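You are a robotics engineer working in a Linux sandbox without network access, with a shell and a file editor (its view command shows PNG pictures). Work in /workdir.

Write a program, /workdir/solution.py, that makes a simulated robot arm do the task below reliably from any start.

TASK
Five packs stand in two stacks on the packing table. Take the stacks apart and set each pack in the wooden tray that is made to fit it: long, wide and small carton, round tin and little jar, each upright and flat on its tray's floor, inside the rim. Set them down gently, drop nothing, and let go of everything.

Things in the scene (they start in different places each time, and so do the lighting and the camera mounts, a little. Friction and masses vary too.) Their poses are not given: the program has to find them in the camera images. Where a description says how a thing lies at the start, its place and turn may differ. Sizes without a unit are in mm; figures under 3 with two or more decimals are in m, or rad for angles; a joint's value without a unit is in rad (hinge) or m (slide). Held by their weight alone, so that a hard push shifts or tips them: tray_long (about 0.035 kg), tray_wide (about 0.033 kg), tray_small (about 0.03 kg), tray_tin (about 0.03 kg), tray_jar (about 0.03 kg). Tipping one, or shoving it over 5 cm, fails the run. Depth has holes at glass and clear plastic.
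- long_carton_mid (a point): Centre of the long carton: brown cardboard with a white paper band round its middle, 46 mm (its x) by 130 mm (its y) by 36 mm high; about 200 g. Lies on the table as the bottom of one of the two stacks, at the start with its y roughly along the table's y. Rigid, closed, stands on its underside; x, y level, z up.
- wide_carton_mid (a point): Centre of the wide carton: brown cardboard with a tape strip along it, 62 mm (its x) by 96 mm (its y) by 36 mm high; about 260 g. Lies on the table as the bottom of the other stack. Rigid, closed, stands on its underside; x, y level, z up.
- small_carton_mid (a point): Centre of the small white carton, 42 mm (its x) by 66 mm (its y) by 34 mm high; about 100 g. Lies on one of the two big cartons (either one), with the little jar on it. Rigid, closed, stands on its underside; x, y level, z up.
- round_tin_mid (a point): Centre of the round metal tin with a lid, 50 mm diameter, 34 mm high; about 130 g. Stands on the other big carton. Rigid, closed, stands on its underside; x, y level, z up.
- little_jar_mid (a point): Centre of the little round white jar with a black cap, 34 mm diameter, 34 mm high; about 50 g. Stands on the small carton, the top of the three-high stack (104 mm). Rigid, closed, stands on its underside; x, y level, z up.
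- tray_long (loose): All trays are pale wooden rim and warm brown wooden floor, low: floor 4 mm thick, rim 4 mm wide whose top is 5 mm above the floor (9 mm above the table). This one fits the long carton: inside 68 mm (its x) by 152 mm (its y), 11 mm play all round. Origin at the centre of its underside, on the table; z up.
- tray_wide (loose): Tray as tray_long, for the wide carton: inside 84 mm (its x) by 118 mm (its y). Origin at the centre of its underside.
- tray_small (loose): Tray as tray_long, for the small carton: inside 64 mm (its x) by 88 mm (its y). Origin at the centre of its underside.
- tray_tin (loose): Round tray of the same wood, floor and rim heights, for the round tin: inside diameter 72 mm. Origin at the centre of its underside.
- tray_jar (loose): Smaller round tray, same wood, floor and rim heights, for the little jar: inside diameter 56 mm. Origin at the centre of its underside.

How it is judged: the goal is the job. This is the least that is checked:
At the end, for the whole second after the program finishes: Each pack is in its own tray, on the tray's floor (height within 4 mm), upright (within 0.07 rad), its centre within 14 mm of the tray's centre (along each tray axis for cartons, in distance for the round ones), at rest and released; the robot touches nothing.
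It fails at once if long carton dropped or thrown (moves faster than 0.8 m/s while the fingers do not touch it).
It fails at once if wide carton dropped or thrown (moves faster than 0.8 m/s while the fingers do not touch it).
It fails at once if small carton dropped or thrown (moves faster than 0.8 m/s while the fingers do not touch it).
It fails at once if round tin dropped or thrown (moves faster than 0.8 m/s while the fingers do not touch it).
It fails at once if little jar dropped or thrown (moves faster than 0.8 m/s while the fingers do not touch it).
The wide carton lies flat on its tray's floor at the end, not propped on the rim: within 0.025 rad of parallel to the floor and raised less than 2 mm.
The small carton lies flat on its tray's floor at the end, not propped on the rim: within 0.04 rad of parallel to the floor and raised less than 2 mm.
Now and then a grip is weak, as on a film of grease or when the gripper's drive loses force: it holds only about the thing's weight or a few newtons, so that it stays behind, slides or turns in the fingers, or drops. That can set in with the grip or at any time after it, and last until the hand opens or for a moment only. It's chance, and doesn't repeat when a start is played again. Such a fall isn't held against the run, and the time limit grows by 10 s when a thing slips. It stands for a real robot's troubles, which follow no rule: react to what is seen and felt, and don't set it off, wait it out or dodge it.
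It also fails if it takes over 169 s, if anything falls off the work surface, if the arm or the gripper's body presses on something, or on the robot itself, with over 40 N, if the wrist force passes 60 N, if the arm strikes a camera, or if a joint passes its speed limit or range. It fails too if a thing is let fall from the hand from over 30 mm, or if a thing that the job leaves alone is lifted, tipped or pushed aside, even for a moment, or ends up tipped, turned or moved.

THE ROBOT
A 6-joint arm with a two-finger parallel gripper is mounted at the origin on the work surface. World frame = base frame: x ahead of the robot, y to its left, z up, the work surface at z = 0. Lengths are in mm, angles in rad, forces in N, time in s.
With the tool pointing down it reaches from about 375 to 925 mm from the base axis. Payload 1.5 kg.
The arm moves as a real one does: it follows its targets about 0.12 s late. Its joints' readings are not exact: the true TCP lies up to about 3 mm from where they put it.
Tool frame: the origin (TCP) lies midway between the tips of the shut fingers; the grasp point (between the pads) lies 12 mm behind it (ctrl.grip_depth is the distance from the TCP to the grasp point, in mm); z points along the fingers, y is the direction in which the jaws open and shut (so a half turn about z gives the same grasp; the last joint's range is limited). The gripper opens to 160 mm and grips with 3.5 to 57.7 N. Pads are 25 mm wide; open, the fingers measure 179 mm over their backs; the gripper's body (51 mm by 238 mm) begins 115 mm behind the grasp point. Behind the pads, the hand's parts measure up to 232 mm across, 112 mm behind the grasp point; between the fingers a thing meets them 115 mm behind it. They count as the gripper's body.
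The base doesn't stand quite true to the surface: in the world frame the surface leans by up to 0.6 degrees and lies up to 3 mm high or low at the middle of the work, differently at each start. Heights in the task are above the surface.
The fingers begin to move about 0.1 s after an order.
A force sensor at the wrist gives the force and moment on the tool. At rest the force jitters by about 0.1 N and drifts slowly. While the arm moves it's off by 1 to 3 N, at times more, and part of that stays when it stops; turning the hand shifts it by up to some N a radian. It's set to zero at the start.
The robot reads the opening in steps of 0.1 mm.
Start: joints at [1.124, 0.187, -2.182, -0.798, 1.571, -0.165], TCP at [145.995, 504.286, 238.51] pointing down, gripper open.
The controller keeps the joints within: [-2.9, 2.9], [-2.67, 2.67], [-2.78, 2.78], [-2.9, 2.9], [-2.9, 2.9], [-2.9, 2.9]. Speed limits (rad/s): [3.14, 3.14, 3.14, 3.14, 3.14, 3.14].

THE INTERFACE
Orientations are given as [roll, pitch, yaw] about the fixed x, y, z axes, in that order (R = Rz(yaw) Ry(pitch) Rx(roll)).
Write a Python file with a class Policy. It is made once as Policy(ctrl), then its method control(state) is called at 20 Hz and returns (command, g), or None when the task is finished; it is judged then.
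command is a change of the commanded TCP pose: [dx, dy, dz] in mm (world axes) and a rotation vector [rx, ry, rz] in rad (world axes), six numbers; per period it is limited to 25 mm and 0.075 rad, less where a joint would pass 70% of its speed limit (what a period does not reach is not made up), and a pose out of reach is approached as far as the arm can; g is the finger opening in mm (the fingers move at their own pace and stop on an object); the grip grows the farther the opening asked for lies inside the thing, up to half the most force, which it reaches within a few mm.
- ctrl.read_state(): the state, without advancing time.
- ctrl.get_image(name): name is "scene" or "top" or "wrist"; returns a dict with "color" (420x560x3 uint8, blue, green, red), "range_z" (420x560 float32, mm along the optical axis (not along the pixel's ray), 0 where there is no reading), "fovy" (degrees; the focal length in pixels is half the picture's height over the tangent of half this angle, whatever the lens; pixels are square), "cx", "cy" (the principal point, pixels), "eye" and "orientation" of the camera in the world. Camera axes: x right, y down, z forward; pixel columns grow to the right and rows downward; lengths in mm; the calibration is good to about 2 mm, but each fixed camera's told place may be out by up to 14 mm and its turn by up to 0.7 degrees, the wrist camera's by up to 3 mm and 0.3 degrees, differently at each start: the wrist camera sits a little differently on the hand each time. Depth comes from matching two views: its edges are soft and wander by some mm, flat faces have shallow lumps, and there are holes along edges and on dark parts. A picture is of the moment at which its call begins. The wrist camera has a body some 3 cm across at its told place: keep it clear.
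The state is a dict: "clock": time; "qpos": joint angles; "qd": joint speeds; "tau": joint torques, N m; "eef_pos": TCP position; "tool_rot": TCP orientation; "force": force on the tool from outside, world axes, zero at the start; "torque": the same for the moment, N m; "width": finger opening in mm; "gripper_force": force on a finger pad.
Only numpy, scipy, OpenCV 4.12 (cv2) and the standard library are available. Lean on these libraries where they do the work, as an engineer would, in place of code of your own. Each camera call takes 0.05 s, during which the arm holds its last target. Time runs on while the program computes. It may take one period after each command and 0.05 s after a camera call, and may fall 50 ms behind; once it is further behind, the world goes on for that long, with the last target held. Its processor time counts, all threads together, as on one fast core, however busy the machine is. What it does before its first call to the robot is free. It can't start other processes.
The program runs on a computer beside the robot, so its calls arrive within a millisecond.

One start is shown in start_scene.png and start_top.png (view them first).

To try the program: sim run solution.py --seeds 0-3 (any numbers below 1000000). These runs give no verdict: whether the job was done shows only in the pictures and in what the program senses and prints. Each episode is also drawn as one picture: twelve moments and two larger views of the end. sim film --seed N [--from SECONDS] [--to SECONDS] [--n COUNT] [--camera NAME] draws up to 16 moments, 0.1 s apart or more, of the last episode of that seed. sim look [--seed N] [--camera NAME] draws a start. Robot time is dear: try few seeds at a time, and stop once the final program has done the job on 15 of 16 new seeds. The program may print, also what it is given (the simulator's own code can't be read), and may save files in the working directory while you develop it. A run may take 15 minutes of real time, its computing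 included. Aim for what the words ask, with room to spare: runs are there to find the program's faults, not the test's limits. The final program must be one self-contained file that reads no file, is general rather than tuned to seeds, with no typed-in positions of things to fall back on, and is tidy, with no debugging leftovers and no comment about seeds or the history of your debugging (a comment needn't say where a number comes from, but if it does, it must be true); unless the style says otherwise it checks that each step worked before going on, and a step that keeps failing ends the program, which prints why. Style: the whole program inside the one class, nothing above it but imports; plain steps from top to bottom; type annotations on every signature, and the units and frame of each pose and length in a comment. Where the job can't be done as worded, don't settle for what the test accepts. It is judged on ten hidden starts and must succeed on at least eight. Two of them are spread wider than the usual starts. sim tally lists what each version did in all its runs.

View /workdir/start_scene.png

View /workdir/start_top.png

```bash
cd /workdir; ls -la; sim --help; sim run --help; sim look --help; sim film --help; nproc; python3 -V
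```

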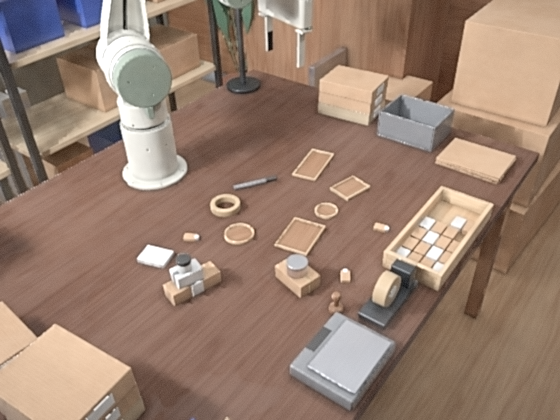

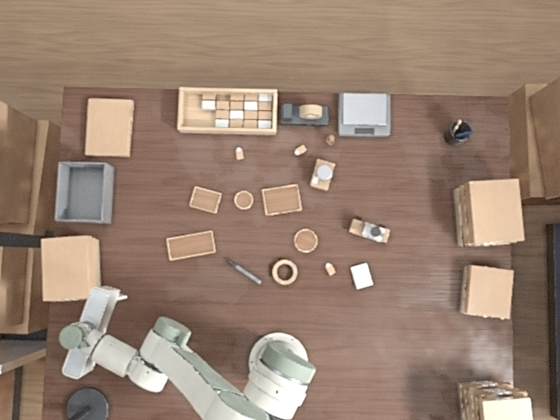

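```text
total 664
drwxr-xr-x  3 agent agent   4096 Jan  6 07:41 .
drwxr-xr-x 23 root  root    4096 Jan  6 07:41 ..
drwxr-xr-x  2 agent agent   4096 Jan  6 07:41 pics
-rw-r--r--  1 agent agent 347631 Jan  1  1970 start_scene.png
-rw-r--r--  1 agent agent 317250 Jan  1  1970 start_top.png
usage: sim [-h] {run,look,film,tally} ...

positional arguments:
  {run,look,film,tally}

options:
  -h, --help            show this help message and exit
usage: sim run [-h] [--seeds SEEDS] [--film] program

positional arguments:
  program

options:
  -h, --help     show this help message and exit
  --seeds SEEDS
  --film
usage: sim look [-h] [--seed SEED] [--camera CAMERA]

options:
  -h, --help       show this help message and exit
  --seed SEED
  --camera CAMERA
usage: sim film [-h] [--seed SEED] [--from START] [--to STOP] [--n N]
                [--camera CAMERA]

options:
  -h, --help       show this help message and exit
  --seed SEED
  --from START
  --to STOP
  --n N
  --camera CAMERA
4
Python 3.13.15
```

```bash
cd /workdir; for s in 1 2 3 4 5 6; do sim look --seed $s --camera top; done; sim look --seed 1 --camera wrist; ls pics; python3 -c "import matplotlib; print('mpl')"; python3 -c "import cv2,scipy;print(cv2.__version__,scipy.__version__)"
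```

```text
picture: /workdir/pics/look_1.png
picture: /workdir/pics/look_2.png
picture: /workdir/pics/look_3.png
picture: /workdir/pics/look_4.png
picture: /workdir/pics/look_5.png
picture: /workdir/pics/look_6.png
picture: /workdir/pics/look_7.png
look_1.png
look_2.png
look_3.png
look_4.png
look_5.png
look_6.png
look_7.png
4.12.0 1.16.1
Traceback (most recent call last):
  File "<string>", line 1, in <module>
    import matplotlib; print('mpl')
    ^^^^^^^^^^^^^^^^^
ModuleNotFoundError: No module named 'matplotlib'
```

```bash
cd /workdir; python3 -c "
import cv2,numpy as np
im=[cv2.imread(f'pics/look_{i}.png') for i in range(1,7)]
print(im[0].shape)
im=[cv2.resize(i[70:340,120:460],None,fx=1.8,fy=1.8,interpolation=cv2.INTER_CUBIC) for i in im]
cv2.imwrite('m.png',np.vstack([np.hstack(im[:3]),np.hstack(im[3:])]))"
```

View /workdir/m.png

View /workdir/pics/look_7.png

```text
(420, 560, 3)
```

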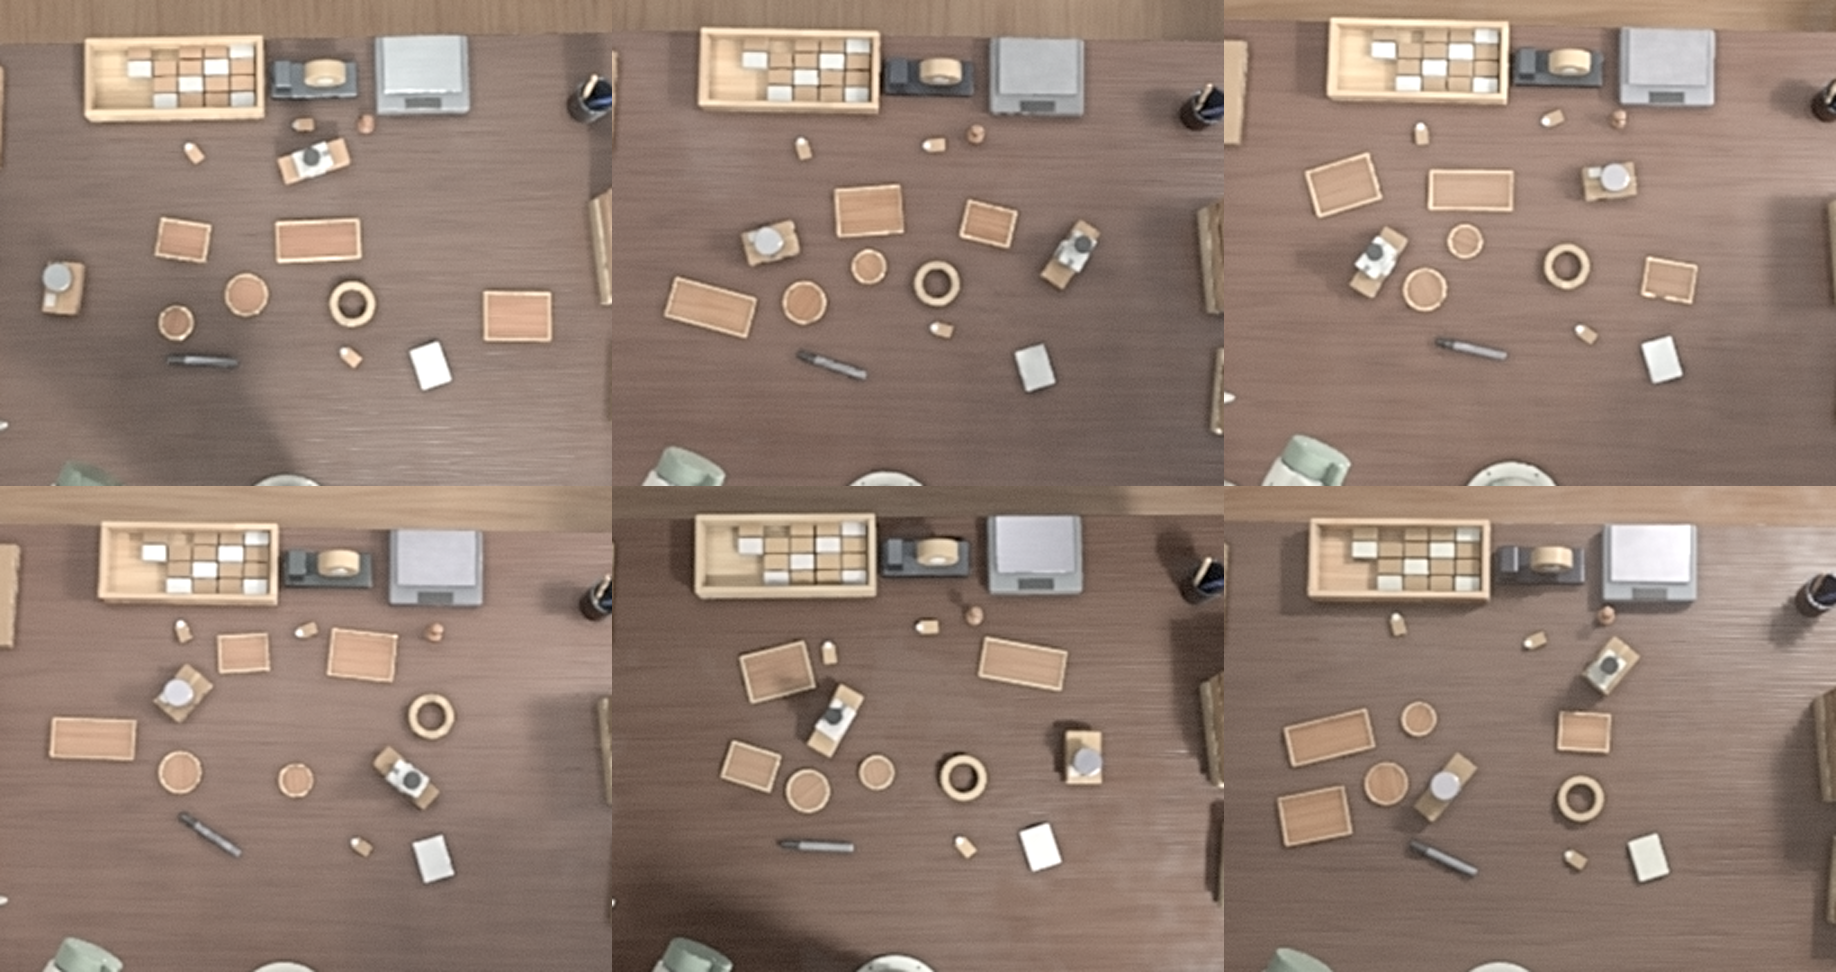

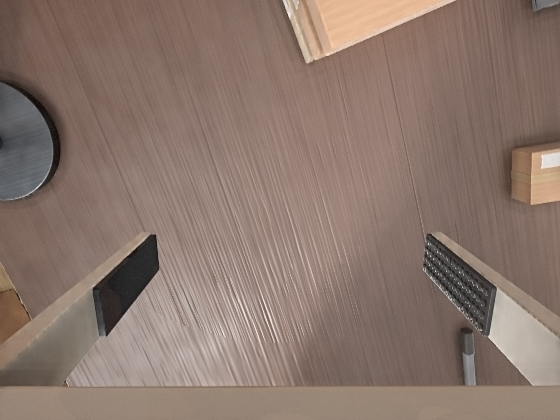

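```bash
cd /workdir; mkdir -p data; cat > probe.py <<'E'
import numpy as np, pickle, time
from scipy.spatial.transform import Rotation as R
class Policy:
    def __init__(s, ctrl):
        s.c=ctrl; s.g=s.run(); s.log=[]
        print([a for a in dir(ctrl) if not a.startswith('_')], ctrl.grip_depth)
    def control(s, st):
        s.st=st
        return next(s.g,None)
    def snap(s,n):
        im=s.c.get_image(n); s.log.append((n,im,s.c.read_state()))
    def move(s,p,yaw):
        Rt=R.from_euler('xyz',[np.pi,0,yaw]); p0=s.p.copy(); R0=s.R
        rv=(Rt*R0.inv()).as_rotvec(); d=np.array(p)-p0
        n=int(max(np.linalg.norm(d)/12,np.linalg.norm(rv)/0.04,8))
        u=(1-np.cos(np.linspace(0,np.pi,n+1)))/2
        for du in np.diff(u): yield np.r_[d*du,rv*du],160
        s.p=np.array(p,float); s.R=Rt
        for i in range(8): yield np.zeros(6),160
        print(p,yaw,{k:np.round(v,3).tolist() for k,v in s.st.items()})
    def run(s):
        print(s.st)
        s.p=np.array(s.st['eef_pos']); s.R=R.from_euler('xyz',s.st['tool_rot'])
        for n in ['top','scene','wrist']:
            s.snap(n); print({k:v for k,v in s.log[-1][1].items() if k not in('color','range_z')})
        y0=s.st['tool_rot'][2]
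        for p,y in [([450,250,250],0),([500,0,250],0),([450,-250,250],0),([450,-200,130],0),([550,0,130],0),([450,200,130],0)]:
            yield from s.move(p,y+(np.pi if abs(y0)>1.57 else 0)); s.snap('wrist')
        pickle.dump(s.log,open(f'/workdir/data/probe_{int(time.time()*1000)}.pkl','wb'))
E
sim run probe.py --seeds 1; ls data
```

```text
seed 1: ran (10.15 s)
  peaks (forces smoothed over 0.04 s; joint_speed as a share of its limit): {'wrist_N': 3.69, 'joint_speed': 0.45}
  printed:
    ['MotionError', 'get_image', 'grip_depth', 'read_state'] 11.5
    {'clock': 0.0, 'qpos': array([ 1.12387186,  0.18706694, -2.18972348, -0.79188124,  1.57089279,
           -0.16519842]), 'qd': array([-0.00047165,  0.00062779, -0.00222415,  0.00038386,  0.00078708,
            0.00083982]), 'tau': array([-2.82441454e-01, -3.44575455e+01,  1.97673237e+01, -5.00166702e+00,
           -2.72378998e-02,  2.03973187e-03]), 'eef_pos': array([143.40112626, 499.0185686 , 233.69392416]), 'tool_rot': array([-3.13917652,  0.01390484,  1.28908639]), 'force': array([0., 0., 0.]), 'torque': array([0.01280786, 0.00853808, 0.00482614]), 'gripper_force': 0.0, 'width': 160.00799999999998}
    {'fovy': 42.19735491189854, 'cx': 283.21121586965205, 'cy': 203.58252754548738, 'eye': array([ 361.68523152,  -13.27952648, 1888.55226508]), 'orientation': array([-3.05184043,  0.00885268, -1.59071111])}
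    {'fovy': 41.57800816287392, 'cx': 283.3676940636056, 'cy': 213.7673417339271, 'eye': array([1195.67484001, -948.02789124,  945.48896746]), 'orientation': array([-2.22086307, -0.00329716,  0.620556  ])}
    {'fovy': 61.78273795241427, 'cx': 282.55414285362644, 'cy': 203.2187287328196, 'eye': array([160.6619726 , 580.05129563, 430.35911317]), 'orientation': array([ 2.87402356e+00,  2.23452530e-03, -2.81483854e-01])}
    [450, 250, 250] 0 {'clock': 2.15, 'qpos': [0.351, 0.141, -2.183, -0.765, 1.564, 0.35], 'qd': [0.001, 0.004, 0.004, 0.001, 0.003, 0.001], 'tau': [0.597, -25.065, 22.371, -4.767, 0.115, 0.134], 'eef_pos': [452.169, 255.258, 254.779], 'tool_rot': [3.139, -0.014, 0.0], 'force': [-1.144, 0.123, -0.137], 'torque': [-0.026, 0.041, -0.004], 'gripper_force': 0.0, 'width': 160.008}
    [500, 0, 250] 0 {'clock': 3.65, 'qpos': [-0.162, 0.103, -2.231, -0.777, 1.571, -0.162], 'qd': [0.002, 0.001, 0.002, 0.001, 0.001, -0.0], 'tau': [3.044, -22.721, 22.268, -4.66, 0.048, -0.132], 'eef_pos': [502.48, 5.45, 254.931], 'tool_rot': [3.139, -0.014, 0.0], 'force': [-0.945, 0.372, -0.277], 'torque': [-0.004, 0.04, 0.017], 'gripper_force': 0.0, 'width': 160.008}
    [450, -250, 250] 0 {'clock': 5.15, 'qpos': [-0.667, 0.129, -2.198, -0.769, 1.578, -0.668], 'qd': [0.001, 0.001, 0.004, 0.001, 0.001, -0.0], 'tau': [1.907, -26.475, 22.274, -4.73, 0.071, -0.131], 'eef_pos': [452.554, -244.327, 254.733], 'tool_rot': [3.139, -0.014, 0.0], 'force': [-0.937, 0.019, 0.329], 'torque': [-0.029, 0.035, 0.005], 'gripper_force': 0.0, 'width': 160.008}
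    [450, -200, 130] 0 {'clock': 6.1, 'qpos': [-0.586, 0.414, -2.403, -1.263, 1.577, -0.586], 'qd': [0.0, -0.002, -0.013, 0.001, -0.001, 0.002], 'tau': [1.03, -37.231, 10.135, -5.828, -0.134, 0.134], 'eef_pos': [454.143, -195.706, 136.463], 'tool_rot': [3.137, -0.017, 0.0], 'force': [-1.114, 0.12, 0.216], 'torque': [-0.01, 0.055, -0.007], 'gripper_force': 0.0, 'width': 160.008}
    [550, 0, 130] 0 {'clock': 7.45, 'qpos': [-0.148, 0.488, -2.227, -1.158, 1.57, -0.147], 'qd': [-0.001, 0.0, 0.006, -0.0, 0.001, -0.0], 'tau': [-3.014, -38.928, 15.818, -4.675, 0.009, 0.136], 'eef_pos': [552.16, 4.999, 134.715], 'tool_rot': [3.139, -0.014, -0.001], 'force': [-1.106, 0.018, 0.024], 'torque': [-0.013, 0.039, -0.007], 'gripper_force': 0.0, 'width': 160.008}
    [450, 200, 130] 0 {'clock': 8.8, 'qpos': [0.254, 0.42, -2.392, -1.254, 1.565, 0.255], 'qd': [-0.001, 0.0, -0.001, -0.0, 0.0, 0.001], 'tau': [-3.164, -32.172, 11.037, -6.037, -0.085, 0.141], 'eef_pos': [452.853, 205.052, 135.21], 'tool_rot': [3.139, -0.015, -0.001], 'force': [-1.212, 0.131, -0.194], 'torque': [-0.01, 0.051, -0.01], 'gripper_force': 0.0, 'width': 160.008}
seed 1 drawn, picture: /workdir/pics/film_1_1.png
1 run
probe_1799221421967.pkl
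```

```bash
cd /workdir; cat > vis.py <<'E'
import pickle,glob,cv2,numpy as np,sys
from scipy.spatial.transform import Rotation as R
def cloud(im):
    z=im['range_z'];h,w=z.shape;f=h/2/np.tan(np.radians(im['fovy'])/2)
    u,v=np.meshgrid(np.arange(w),np.arange(h))
    P=np.dstack([(u-im['cx'])/f*z,(v-im['cy'])/f*z,z])
    return P@R.from_euler('xyz',im['orientation']).as_matrix().T+im['eye']
def hv(im,lo=-10,hi=50):
    H=cloud(im)[...,2]
    c=cv2.applyColorMap(np.clip((H-lo)/(hi-lo)*255,0,255).astype(np.uint8),cv2.COLORMAP_TURBO);c[im['range_z']==0]=0
    return c
if __name__=='__main__':
    L=pickle.load(open(sorted(glob.glob('data/probe*'))[-1],'rb'))
    t=[np.vstack([im['color'],hv(im)]) for n,im,s in L]
    cv2.imwrite('m.png',np.hstack([t[0],t[1],t[4]]))
    cv2.imwrite('m2.png',np.hstack(t[6:9]))
    for n,im,s in L[2:]:
        Rt=R.from_euler('xyz',s['tool_rot'])
        print(Rt.inv().apply(im['eye']-s['eef_pos']),(Rt.inv()*R.from_euler('xyz',im['orientation'])).as_euler('xyz'))
E
python3 vis.py
```

View /workdir/m.png

View /workdir/m2.png

```text
[  79.90505889   -6.4261988  -197.77809891] [-2.53653757e-01  1.85810975e-04  1.57053414e+00]
[  79.86248521   -6.36508594 -197.8351973 ] [-2.53541551e-01  2.61610236e-04  1.57059824e+00]
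[  79.8787401    -6.37498294 -197.86097091] [-2.53503064e-01  2.40157166e-04  1.57064311e+00]
[  79.86380606   -6.37624841 -197.7750958 ] [-2.53682433e-01  2.54278824e-04  1.57065820e+00]
[  80.13595365   -6.2414071  -198.1442646 ] [-2.52888669e-01  7.38491625e-04  1.57054657e+00]
[  79.80640356   -6.48119877 -197.7343418 ] [-2.53770407e-01  1.45386071e-04  1.57046356e+00]
[  79.87658615   -6.44232829 -197.81215672] [-2.53668841e-01  2.33379703e-04  1.57048035e+00]
```

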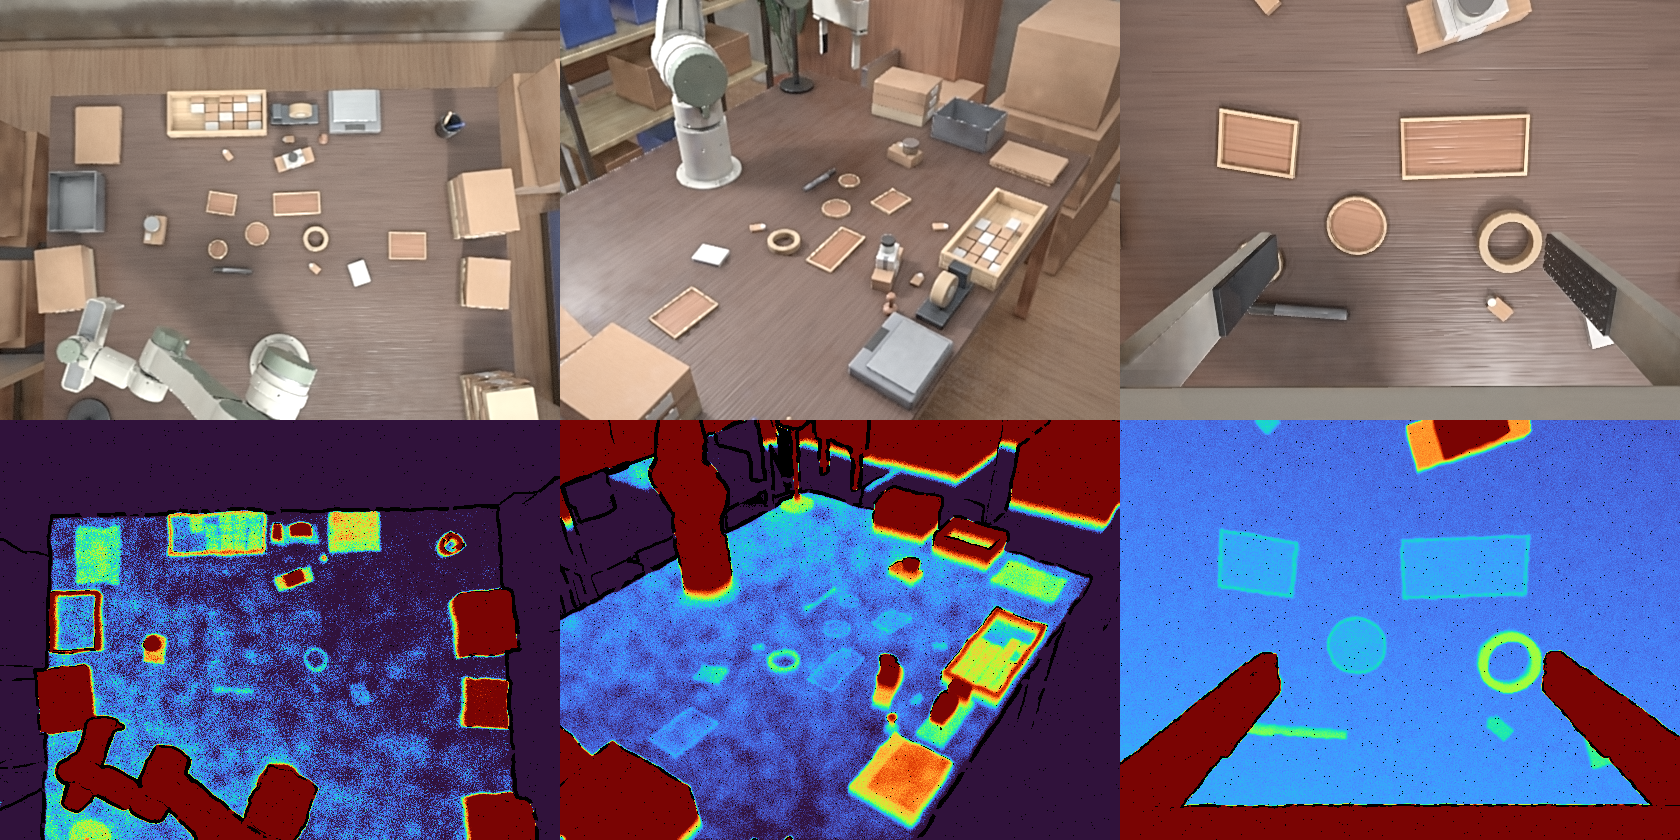

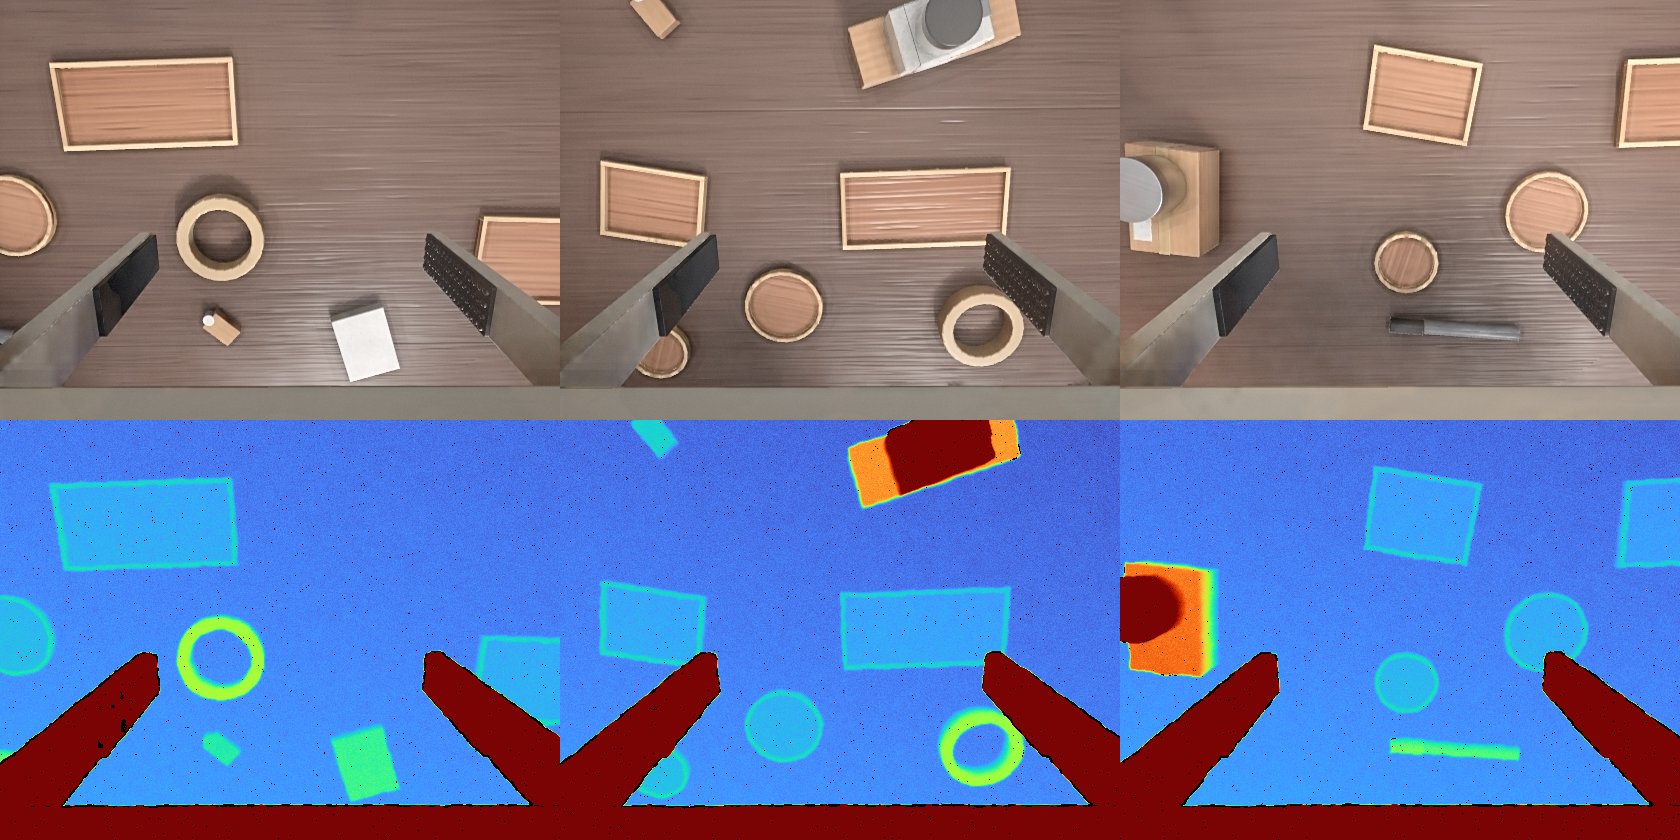

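```bash
cd /workdir; rm pics/look_*; for s in $(seq 10 39); do sim look --seed $s --camera top; done | awk '{print $2}' > looks.txt; python3 -c "
import cv2,numpy as np
im=[cv2.imread(l.strip()) for l in open('looks.txt')]
im=[i[70:340,90:490] for i in im]
cv2.imwrite('m.png',np.vstack([np.hstack(im[i:i+5]) for i in range(0,30,5)]))"
cat > an.py <<'E'
from vis import *
L=pickle.load(open(sorted(glob.glob('data/probe*'))[-1],'rb'))
for n,im,s in L[2:]:
    P=cloud(im);m=(im['range_z']>0)&(abs(P[...,2])<12);Q=P[m]
    for it in range(6):
        A=np.c_[Q[:,0]-550,Q[:,1],np.ones(len(Q))];c=np.linalg.lstsq(A,Q[:,2],rcond=None)[0];r=Q[:,2]-A@c;Q=Q[abs(r)<2.5*r.std()]
    H=P[...,2]-(P[...,0]-550)*c[0]-P[...,1]*c[1]-c[2]
    Hm=cv2.medianBlur(H.astype(np.float32),5)
    print(c.round(4),r.std().round(2),Hm[abs(H)<2].std())
    cv2.imwrite('m2.png',cv2.resize(cv2.applyColorMap(np.clip((Hm+3)/15*255,0,255).astype(np.uint8),cv2.COLORMAP_TURBO),None,fx=2,fy=2)) if abs(s['eef_pos'][1]-5.45)<.1 else 0
E
python3 an.py
```

View /workdir/m.png

View /workdir/m2.png

```text
[-1.2500e-02 -1.2000e-03 -2.3364e+00] 0.78 1.0745293
[-0.0114  0.0024 -2.0575] 0.83 1.1765522
[-0.0101  0.0028 -1.0793] 0.82 1.1781776
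[-0.0089  0.0026 -0.2323] 0.82 1.616916
[-0.0091  0.0027 -0.2828] 0.72 0.58353776
[-0.0103  0.0028 -1.0175] 0.72 0.30608624
[-0.0111  0.0025 -1.7906] 0.71 0.29349354
```

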